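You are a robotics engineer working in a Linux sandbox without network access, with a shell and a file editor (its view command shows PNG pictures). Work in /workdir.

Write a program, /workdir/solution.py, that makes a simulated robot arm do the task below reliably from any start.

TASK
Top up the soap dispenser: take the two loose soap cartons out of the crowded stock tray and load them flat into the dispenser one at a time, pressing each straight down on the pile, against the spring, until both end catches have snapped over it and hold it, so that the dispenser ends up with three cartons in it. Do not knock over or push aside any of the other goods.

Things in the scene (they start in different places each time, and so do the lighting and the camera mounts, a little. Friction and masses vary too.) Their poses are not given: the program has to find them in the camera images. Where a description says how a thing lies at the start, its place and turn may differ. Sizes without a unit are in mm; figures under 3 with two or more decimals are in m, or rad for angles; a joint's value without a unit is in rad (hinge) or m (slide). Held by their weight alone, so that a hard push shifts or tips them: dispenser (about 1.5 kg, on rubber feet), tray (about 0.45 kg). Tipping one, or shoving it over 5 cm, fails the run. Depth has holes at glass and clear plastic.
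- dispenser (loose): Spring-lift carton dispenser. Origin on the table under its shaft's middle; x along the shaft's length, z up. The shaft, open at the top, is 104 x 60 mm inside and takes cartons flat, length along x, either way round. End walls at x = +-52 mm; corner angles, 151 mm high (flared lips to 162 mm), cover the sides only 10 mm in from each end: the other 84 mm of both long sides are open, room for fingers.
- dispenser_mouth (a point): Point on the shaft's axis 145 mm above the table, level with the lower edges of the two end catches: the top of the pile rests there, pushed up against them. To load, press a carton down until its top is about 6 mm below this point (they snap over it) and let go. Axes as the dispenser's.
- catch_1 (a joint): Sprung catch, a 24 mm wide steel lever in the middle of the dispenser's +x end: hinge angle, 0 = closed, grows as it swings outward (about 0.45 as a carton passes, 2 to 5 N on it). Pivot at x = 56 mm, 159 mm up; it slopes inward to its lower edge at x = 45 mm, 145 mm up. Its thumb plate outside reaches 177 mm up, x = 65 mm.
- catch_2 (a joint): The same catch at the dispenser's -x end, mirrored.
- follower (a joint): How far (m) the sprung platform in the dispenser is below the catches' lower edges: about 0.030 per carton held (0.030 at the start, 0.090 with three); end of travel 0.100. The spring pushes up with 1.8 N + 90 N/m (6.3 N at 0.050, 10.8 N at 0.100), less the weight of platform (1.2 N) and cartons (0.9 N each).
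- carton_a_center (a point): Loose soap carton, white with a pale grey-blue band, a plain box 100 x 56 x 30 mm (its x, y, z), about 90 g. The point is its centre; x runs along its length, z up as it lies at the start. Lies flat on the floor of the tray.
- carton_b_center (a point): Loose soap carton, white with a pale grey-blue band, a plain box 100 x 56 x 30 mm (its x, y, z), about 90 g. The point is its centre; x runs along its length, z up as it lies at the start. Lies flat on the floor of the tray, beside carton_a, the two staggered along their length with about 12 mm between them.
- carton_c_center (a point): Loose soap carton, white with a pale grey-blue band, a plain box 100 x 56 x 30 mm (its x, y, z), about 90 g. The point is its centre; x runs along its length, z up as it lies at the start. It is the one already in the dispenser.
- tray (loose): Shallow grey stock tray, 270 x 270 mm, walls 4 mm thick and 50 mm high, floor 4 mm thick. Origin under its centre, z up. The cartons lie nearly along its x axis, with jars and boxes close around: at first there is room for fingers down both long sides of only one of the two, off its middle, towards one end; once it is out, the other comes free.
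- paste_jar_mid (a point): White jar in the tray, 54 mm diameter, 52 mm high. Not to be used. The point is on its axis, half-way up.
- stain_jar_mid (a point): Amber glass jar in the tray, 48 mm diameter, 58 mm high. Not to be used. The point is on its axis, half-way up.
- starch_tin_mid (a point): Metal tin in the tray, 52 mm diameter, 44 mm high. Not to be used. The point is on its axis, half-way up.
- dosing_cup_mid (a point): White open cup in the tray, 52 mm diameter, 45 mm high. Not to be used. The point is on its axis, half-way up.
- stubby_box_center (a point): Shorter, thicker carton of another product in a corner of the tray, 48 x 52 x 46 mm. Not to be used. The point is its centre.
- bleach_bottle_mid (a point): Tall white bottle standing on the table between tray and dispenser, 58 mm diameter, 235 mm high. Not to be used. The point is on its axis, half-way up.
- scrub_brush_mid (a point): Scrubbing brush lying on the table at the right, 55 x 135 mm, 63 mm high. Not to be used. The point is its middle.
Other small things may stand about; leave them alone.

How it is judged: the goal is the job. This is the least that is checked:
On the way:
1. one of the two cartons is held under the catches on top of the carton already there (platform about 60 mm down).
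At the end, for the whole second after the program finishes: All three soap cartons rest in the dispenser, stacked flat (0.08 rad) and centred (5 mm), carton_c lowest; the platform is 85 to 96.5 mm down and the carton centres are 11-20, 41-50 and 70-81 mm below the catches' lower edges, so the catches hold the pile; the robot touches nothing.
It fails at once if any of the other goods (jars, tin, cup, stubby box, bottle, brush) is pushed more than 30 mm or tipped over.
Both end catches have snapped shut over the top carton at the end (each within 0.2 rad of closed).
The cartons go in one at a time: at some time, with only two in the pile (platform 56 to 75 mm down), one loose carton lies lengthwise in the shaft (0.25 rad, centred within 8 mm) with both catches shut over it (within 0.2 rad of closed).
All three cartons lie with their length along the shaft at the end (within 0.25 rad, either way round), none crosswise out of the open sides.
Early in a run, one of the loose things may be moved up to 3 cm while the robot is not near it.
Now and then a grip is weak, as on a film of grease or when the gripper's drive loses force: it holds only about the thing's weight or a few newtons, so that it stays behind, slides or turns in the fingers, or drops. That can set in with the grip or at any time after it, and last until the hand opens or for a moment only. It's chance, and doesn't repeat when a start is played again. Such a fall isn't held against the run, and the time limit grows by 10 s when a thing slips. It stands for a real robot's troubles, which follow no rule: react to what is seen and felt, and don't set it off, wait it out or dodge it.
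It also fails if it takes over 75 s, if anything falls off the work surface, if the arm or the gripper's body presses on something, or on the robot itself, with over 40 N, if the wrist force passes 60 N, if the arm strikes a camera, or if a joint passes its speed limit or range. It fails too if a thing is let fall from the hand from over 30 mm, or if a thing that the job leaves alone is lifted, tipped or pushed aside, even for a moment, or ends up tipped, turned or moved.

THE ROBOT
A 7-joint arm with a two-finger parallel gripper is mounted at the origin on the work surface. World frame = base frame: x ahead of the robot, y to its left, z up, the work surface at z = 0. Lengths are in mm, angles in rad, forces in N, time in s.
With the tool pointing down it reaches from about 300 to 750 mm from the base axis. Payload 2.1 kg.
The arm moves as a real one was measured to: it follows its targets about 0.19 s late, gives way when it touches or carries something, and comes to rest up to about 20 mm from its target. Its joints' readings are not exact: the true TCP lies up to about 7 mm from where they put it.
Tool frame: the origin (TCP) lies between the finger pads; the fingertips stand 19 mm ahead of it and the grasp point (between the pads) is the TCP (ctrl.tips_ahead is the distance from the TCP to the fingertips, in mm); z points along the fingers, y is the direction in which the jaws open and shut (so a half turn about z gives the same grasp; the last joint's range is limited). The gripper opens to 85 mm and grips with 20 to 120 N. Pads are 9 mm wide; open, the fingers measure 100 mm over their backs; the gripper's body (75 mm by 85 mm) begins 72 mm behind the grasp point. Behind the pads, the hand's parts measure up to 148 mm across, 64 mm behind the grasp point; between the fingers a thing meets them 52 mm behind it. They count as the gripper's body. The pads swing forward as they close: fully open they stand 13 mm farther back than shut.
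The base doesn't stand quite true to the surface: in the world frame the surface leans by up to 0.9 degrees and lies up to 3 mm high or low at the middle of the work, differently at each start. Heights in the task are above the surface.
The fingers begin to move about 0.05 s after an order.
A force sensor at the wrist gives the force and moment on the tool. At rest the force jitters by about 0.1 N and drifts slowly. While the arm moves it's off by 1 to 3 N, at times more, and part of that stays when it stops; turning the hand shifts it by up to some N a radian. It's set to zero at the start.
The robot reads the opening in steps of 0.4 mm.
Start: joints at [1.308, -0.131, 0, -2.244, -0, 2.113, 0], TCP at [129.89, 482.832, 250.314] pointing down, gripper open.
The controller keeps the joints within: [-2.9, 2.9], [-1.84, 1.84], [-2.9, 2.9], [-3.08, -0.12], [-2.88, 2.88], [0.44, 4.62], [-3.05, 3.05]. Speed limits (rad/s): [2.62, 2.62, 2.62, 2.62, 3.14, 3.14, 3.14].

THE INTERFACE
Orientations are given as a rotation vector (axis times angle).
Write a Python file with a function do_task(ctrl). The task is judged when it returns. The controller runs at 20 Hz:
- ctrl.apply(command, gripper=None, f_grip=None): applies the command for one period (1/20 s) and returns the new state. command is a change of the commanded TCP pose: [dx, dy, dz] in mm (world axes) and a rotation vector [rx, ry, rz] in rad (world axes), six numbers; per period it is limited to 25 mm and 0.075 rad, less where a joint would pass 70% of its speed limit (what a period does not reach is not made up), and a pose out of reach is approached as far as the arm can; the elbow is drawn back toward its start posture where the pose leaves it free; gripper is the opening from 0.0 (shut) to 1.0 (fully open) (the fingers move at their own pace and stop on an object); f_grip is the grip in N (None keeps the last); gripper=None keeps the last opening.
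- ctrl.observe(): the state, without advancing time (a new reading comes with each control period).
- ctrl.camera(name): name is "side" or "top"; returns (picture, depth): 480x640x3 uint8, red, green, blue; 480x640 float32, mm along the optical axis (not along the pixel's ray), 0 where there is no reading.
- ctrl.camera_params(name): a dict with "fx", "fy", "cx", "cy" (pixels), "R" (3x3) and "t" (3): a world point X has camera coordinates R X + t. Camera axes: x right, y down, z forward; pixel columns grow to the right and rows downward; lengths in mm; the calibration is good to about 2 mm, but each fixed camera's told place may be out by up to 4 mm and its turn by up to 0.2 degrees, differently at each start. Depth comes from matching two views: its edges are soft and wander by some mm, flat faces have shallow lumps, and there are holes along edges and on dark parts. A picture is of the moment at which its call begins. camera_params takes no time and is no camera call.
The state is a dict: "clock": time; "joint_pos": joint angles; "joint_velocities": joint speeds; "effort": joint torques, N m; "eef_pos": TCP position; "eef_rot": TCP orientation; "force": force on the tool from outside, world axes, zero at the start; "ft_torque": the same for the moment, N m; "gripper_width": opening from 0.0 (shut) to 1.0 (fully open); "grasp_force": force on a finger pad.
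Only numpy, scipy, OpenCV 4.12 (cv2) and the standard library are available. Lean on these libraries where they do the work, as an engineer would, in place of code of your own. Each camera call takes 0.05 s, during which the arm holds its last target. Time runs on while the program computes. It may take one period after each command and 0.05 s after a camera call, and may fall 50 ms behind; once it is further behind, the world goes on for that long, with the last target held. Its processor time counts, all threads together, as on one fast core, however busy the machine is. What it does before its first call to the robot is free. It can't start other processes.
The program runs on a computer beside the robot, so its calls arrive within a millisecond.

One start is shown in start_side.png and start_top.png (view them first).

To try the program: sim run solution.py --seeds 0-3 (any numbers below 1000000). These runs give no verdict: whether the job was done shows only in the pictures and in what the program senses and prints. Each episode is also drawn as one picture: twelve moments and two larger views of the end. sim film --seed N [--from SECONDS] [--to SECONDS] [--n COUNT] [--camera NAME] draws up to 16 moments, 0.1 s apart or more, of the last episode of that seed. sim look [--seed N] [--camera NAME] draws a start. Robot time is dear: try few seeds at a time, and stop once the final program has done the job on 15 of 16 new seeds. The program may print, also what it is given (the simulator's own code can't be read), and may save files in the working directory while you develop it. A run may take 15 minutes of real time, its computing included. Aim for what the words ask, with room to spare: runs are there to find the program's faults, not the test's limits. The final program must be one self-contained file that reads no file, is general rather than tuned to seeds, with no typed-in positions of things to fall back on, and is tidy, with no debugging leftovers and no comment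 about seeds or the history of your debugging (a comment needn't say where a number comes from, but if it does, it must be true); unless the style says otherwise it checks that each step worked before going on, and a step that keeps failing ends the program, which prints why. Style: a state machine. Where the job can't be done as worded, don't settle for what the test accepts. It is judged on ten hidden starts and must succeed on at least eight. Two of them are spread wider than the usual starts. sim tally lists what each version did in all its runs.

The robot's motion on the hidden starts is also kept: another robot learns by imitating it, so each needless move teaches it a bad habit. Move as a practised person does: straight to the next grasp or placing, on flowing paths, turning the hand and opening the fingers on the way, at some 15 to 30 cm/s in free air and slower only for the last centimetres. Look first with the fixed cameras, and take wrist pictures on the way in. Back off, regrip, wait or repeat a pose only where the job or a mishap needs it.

```bash
cd /workdir; ls -la; sim --help; which sim; python3 -c "import numpy,scipy,cv2;print(numpy.__version__,scipy.__version__)"; nproc
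```

View /workdir/start_side.png

View /workdir/start_top.png

```text
total 812
drwxr-xr-x  3 agent agent   4096 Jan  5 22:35 .
drwxr-xr-x 23 root  root    4096 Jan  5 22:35 ..
drwxr-xr-x  2 agent agent   4096 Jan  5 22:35 pics
-rw-r--r--  1 agent agent 424336 Jan  1  1970 start_side.png
-rw-r--r--  1 agent agent 390870 Jan  1  1970 start_top.png
usage: sim [-h] {run,look,film,tally} ...

positional arguments:
  {run,look,film,tally}

options:
  -h, --help            show this help message and exit
/bin/sim
2.3.5 1.16.1
4
```

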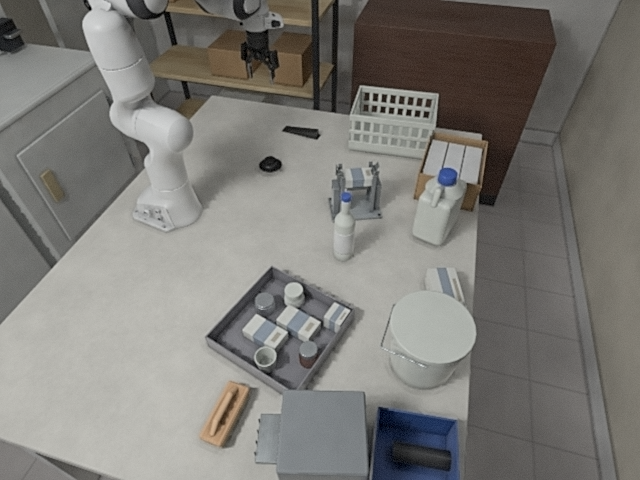

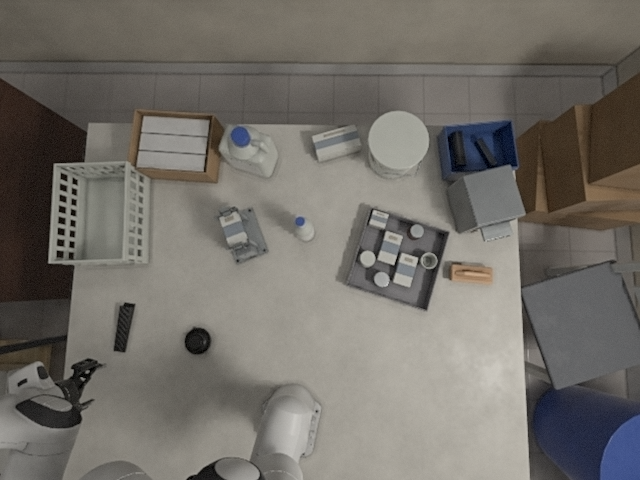

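```bash
cd /workdir; for c in run look film tally; do sim $c --help; done; ls pics; python3 -c "import matplotlib; print(matplotlib.__version__)"
mkdir -p data; cat > grab.py <<'E'
import numpy as np, pickle, time, os
def do_task(ctrl):
    d={'obs':ctrl.observe()}
    print([a for a in dir(ctrl) if not a.startswith('_')], ctrl.tips_ahead)
    for n in ('top','side'):
        d[n]=[ctrl.camera(n) for _ in range(3)]; d[n+'_p']=ctrl.camera_params(n)
    print(d['obs'],d['top_p'],d['side_p'])
    pickle.dump(d,open('/workdir/data/s_%d.pkl'%int(abs(d['top_p']['t'][0])*1000),'wb'))
E
sim run grab.py --seeds 0-5; ls data pics
```

```text
usage: sim run [-h] [--seeds SEEDS] [--film] program

positional arguments:
  program

options:
  -h, --help     show this help message and exit
  --seeds SEEDS
  --film
usage: sim look [-h] [--seed SEED] [--camera CAMERA]

options:
  -h, --help       show this help message and exit
  --seed SEED
  --camera CAMERA
usage: sim film [-h] [--seed SEED] [--from START] [--to STOP] [--n N]
                [--camera CAMERA]

options:
  -h, --help       show this help message and exit
  --seed SEED
  --from START
  --to STOP
  --n N
  --camera CAMERA
usage: sim tally [-h] [program]

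positional arguments:
  program

options:
  -h, --help  show this help message and exit
seed 0: ran (1.6 s)
  peaks (forces smoothed over 0.04 s; joint_speed as a share of its limit): {'wrist_N': 0.03, 'joint_speed': 0.0}
  printed:
    ['PlanningError', 'apply', 'camera', 'camera_params', 'observe', 'tips_ahead'] 19.0
    {'clock': 0.0, 'joint_pos': array([ 1.30796959e+00, -1.29723693e-01, -2.32292343e-05, -2.24323929e+00,
           -1.13225488e-07,  2.11268010e+00,  5.78512705e-05]), 'joint_velocities': array([-0.00072989, -0.00071516, -0.00093904, -0.0002661 ,  0.00021078,
            0.00135558,  0.00031742]), 'effort': array([ -0.104273  , -26.70638749,  -0.18295462,  23.1514449 ,
             0.67538339,   2.40045509,   0.05888101]), 'eef_pos': array([129.94927566, 482.94849152, 249.83990768]), 'eef_rot': array([ 2.49305059e+00,  1.91079124e+00, -1.04419830e-03]), 'force': array([0., 0., 0.]), 'ft_torque': array([-0.00261081, -0.00168877, -0.00392707]), 'grasp_force': 0.0, 'gripper_width': 0.9981147540983607} {'fx': 371.97119094113066, 'fy': 371.97119094113066, 'cx': 327.0913988419784, 'cy': 238.94274260417112, 'R': array([[-0.00590505, -0.99996295, -0.00626307],
           [-0.99043479,  0.00671198, -0.13781831],
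           [ 0.13785524,  0.00538934, -0.99043773]]), 't': array([-135.62889389,  537.52657317, 1185.99079695])} {'fx': 426.8342122532128, 'fy': 426.8342122532128, 'cx': 323.11664542437524, 'cy': 241.1236365672859, 'R': array([[ 0.95864157,  0.28446273,  0.00934282],
           [ 0.21379543, -0.69804713, -0.68338987],
           [-0.18787722,  0.6571234 , -0.72999383]]), 't': array([-467.68239406, -127.96177476, 1410.97565171])}
seed 1: ran (1.6 s)
  peaks (forces smoothed over 0.04 s; joint_speed as a share of its limit): {'wrist_N': 0.04, 'joint_speed': 0.0}
  printed:
    ['PlanningError', 'apply', 'camera', 'camera_params', 'observe', 'tips_ahead'] 19.0
    {'clock': 0.0, 'joint_pos': array([ 1.30800645e+00, -1.29673127e-01, -4.55689326e-06, -2.24327242e+00,
            1.03705042e-05,  2.11278016e+00, -1.53973633e-05]), 'joint_velocities': array([-0.00062003, -0.00063631,  0.00063351,  0.00056486,  0.00045592,
            0.00086765,  0.00037562]), 'effort': array([ -0.36177525, -26.33188731,  -0.45963294,  23.30708854,
             0.72132957,   2.44588869,   0.05874769]), 'eef_pos': array([129.92343169, 482.9660785 , 249.808185  ]), 'eef_rot': array([ 2.49294492e+00,  1.91095404e+00, -1.03008852e-03]), 'force': array([0., 0., 0.]), 'ft_torque': array([ 0.00387527, -0.00886645,  0.00262323]), 'grasp_force': 0.0, 'gripper_width': 0.9981147540983607} {'fx': 371.97119094113066, 'fy': 371.97119094113066, 'cx': 327.0913988419784, 'cy': 238.94274260417112, 'R': array([[-0.02007401, -0.99979768, -0.00127935],
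           [-0.99070698,  0.02006362, -0.13452559],
           [ 0.13452404, -0.00143301, -0.99090929]]), 't': array([-115.29662049,  538.38551294, 1208.46675131])} {'fx': 426.8342122532128, 'fy': 426.8342122532128, 'cx': 323.11664542437524, 'cy': 241.1236365672859, 'R': array([[ 0.96521471,  0.25958723, -0.03122558],
           [ 0.17211223, -0.72073424, -0.67150543],
           [-0.19681958,  0.64277261, -0.74034142]]), 't': array([-472.51497301, -103.14834403, 1413.4466087 ])}
seed 2: ran (1.6 s)
  peaks (forces smoothed over 0.04 s; joint_speed as a share of its limit): {'wrist_N': 0.03, 'joint_speed': 0.0}
  printed:
    ['PlanningError', 'apply', 'camera', 'camera_params', 'observe', 'tips_ahead'] 19.0
    {'clock': 0.0, 'joint_pos': array([ 1.30805645e+00, -1.29692361e-01, -7.25956414e-05, -2.24324347e+00,
           -2.99741015e-05,  2.11280682e+00,  9.29816559e-06]), 'joint_velocities': array([ 5.59887223e-04, -9.46147371e-06,  2.74841407e-04, -1.00575122e-03,
            4.12459490e-04,  1.01762341e-04, -3.18315380e-04]), 'effort': array([-4.07376475e-02, -2.67751215e+01, -1.61455281e-01,  2.31285699e+01,
            6.89479793e-01,  2.39803089e+00,  3.02723664e-03]), 'eef_pos': array([129.94413422, 482.98208909, 249.83343921]), 'eef_rot': array([ 2.49298524e+00,  1.91094273e+00, -9.12196676e-04]), 'force': array([0., 0., 0.]), 'ft_torque': array([ 0.00097597,  0.00509172, -0.00277314]), 'grasp_force': 0.0, 'gripper_width': 0.9981147540983607} {'fx': 371.97119094113066, 'fy': 371.97119094113066, 'cx': 327.0913988419784, 'cy': 238.94274260417112, 'R': array([[ 0.01475639, -0.99974475,  0.01710823],
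           [-0.98945144, -0.01706621, -0.14385618],
           [ 0.14411143, -0.01480497, -0.98945071]]), 't': array([-147.69509365,  535.92378017, 1203.19109875])} {'fx': 426.8342122532128, 'fy': 426.8342122532128, 'cx': 323.11664542437524, 'cy': 241.1236365672859, 'R': array([[ 0.96044173,  0.2780761 ,  0.01501197],
           [ 0.21979163, -0.72382569, -0.65403976],
           [-0.17100677,  0.63146659, -0.7563112 ]]), 't': array([-477.35447547, -149.84368325, 1413.85767589])}
seed 3: ran (1.6 s)
  peaks (forces smoothed over 0.04 s; joint_speed as a share of its limit): {'wrist_N': 0.03, 'joint_speed': 0.0}
  printed:
    ['PlanningError', 'apply', 'camera', 'camera_params', 'observe', 'tips_ahead'] 19.0
    {'clock': 0.0, 'joint_pos': array([ 1.30802054e+00, -1.29695136e-01, -2.51335216e-04, -2.24324894e+00,
            6.05293416e-05,  2.11275811e+00,  2.11129259e-05]), 'joint_velocities': array([ 1.21442029e-04,  3.68261770e-04, -9.50996023e-05, -3.45193806e-04,
            1.28074837e-04, -5.79906618e-04,  2.41719798e-05]), 'effort': array([  0.37914939, -26.67984545,   0.28324295,  23.10278258,
             0.69608181,   2.43311385,   0.06593576]), 'eef_pos': array([130.02421076, 482.94437446, 249.82804074]), 'eef_rot': array([ 2.49328338e+00,  1.91063365e+00, -1.07250007e-03]), 'force': array([0., 0., 0.]), 'ft_torque': array([-0.00257916, -0.0035855 , -0.00548286]), 'grasp_force': 0.0, 'gripper_width': 0.9981147540983607} {'fx': 371.97119094113066, 'fy': 371.97119094113066, 'cx': 327.0913988419784, 'cy': 238.94274260417112, 'R': array([[ 0.02337126, -0.99964736, -0.0126074 ],
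           [-0.99162969, -0.02157834, -0.12729862],
           [ 0.12698169,  0.015477  , -0.99178431]]), 't': array([-122.19166093,  512.35151677, 1213.99324133])} {'fx': 426.8342122532128, 'fy': 426.8342122532128, 'cx': 323.11664542437524, 'cy': 241.1236365672859, 'R': array([[ 0.95847875,  0.28439365,  0.02094624],
           [ 0.22497402, -0.7089927 , -0.66836819],
           [-0.17522894,  0.64532906, -0.74353562]]), 't': array([-452.61520642, -133.49525631, 1381.88697464])}
seed 4: ran (1.6 s)
  peaks (forces smoothed over 0.04 s; joint_speed as a share of its limit): {'wrist_N': 0.03, 'joint_speed': 0.0}
  printed:
    ['PlanningError', 'apply', 'camera', 'camera_params', 'observe', 'tips_ahead'] 19.0
    {'clock': 0.0, 'joint_pos': array([ 1.30801531e+00, -1.29670680e-01, -1.35520225e-05, -2.24321335e+00,
            1.82550462e-05,  2.11275786e+00, -5.97602465e-05]), 'joint_velocities': array([-7.15052044e-05, -1.04680328e-03, -7.53719924e-04, -1.44568249e-04,
            2.91603446e-04, -2.02252495e-04,  9.04206984e-05]), 'effort': array([-2.44717520e-01, -2.63997827e+01, -4.08235680e-01,  2.32624215e+01,
            6.67283071e-01,  2.49906202e+00, -8.99773254e-03]), 'eef_pos': array([129.92646558, 482.98350427, 249.83212768]), 'eef_rot': array([ 2.49292805e+00,  1.91102074e+00, -9.94898277e-04]), 'force': array([0., 0., 0.]), 'ft_torque': array([ 0.01018395, -0.00731454,  0.0109364 ]), 'grasp_force': 0.0, 'gripper_width': 0.9981147540983607} {'fx': 371.97119094113066, 'fy': 371.97119094113066, 'cx': 327.0913988419784, 'cy': 238.94274260417112, 'R': array([[ 0.01312531, -0.99985169, -0.01114983],
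           [-0.99000799, -0.01142878, -0.14054739],
           [ 0.14039912,  0.01288314, -0.99001117]]), 't': array([-125.35777754,  538.85628491, 1214.40330218])} {'fx': 426.8342122532128, 'fy': 426.8342122532128, 'cx': 323.11664542437524, 'cy': 241.1236365672859, 'R': array([[ 0.94501528,  0.32694414, -0.00732529],
           [ 0.2357294 , -0.69654746, -0.67768228],
           [-0.22666666,  0.63869332, -0.73531834]]), 't': array([-425.90632056, -130.9804688 , 1460.59349374])}
seed 5: ran (1.6 s)
  peaks (forces smoothed over 0.04 s; joint_speed as a share of its limit): {'wrist_N': 0.04, 'joint_speed': 0.0}
  printed:
    ['PlanningError', 'apply', 'camera', 'camera_params', 'observe', 'tips_ahead'] 19.0
    {'clock': 0.0, 'joint_pos': array([ 1.30802353e+00, -1.29733590e-01, -6.18316715e-05, -2.24330427e+00,
            2.51962131e-05,  2.11270760e+00, -7.06615478e-05]), 'joint_velocities': array([-4.67636731e-04, -9.85924703e-04,  2.12185153e-04,  3.10253018e-05,
            4.62637854e-04, -9.49532219e-04, -5.43191877e-04]), 'effort': array([ -0.09436643, -26.87235218,  -0.21217691,  23.04395528,
             0.65300275,   2.38180499,   0.08026932]), 'eef_pos': array([129.93190775, 482.93457679, 249.81743362]), 'eef_rot': array([ 2.49292882e+00,  1.91095734e+00, -1.10410986e-03]), 'force': array([0., 0., 0.]), 'ft_torque': array([-0.00086066,  0.00230372,  0.00369288]), 'grasp_force': 0.0, 'gripper_width': 0.9981147540983607} {'fx': 371.97119094113066, 'fy': 371.97119094113066, 'cx': 327.0913988419784, 'cy': 238.94274260417112, 'R': array([[-0.01477379, -0.9998826 ,  0.00406456],
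           [-0.99101578,  0.01410213, -0.13299949],
           [ 0.13292655, -0.00599295, -0.99110777]]), 't': array([-128.86935887,  527.94962497, 1198.44134653])} {'fx': 426.8342122532128, 'fy': 426.8342122532128, 'cx': 323.11664542437524, 'cy': 241.1236365672859, 'R': array([[ 0.96683787,  0.25502035, -0.01375368],
           [ 0.17685029, -0.707386  , -0.68434569],
           [-0.18425123,  0.65921899, -0.72902799]]), 't': array([-463.70376601,  -92.15819476, 1410.15395821])}
6 run
data:
s_115296.pkl
s_122191.pkl
s_125357.pkl
s_128869.pkl
s_135628.pkl
s_147695.pkl

pics:
Traceback (most recent call last):
  File "<string>", line 1, in <module>
    import matplotlib; print(matplotlib.__version__)
    ^^^^^^^^^^^^^^^^^
ModuleNotFoundError: No module named 'matplotlib'
```

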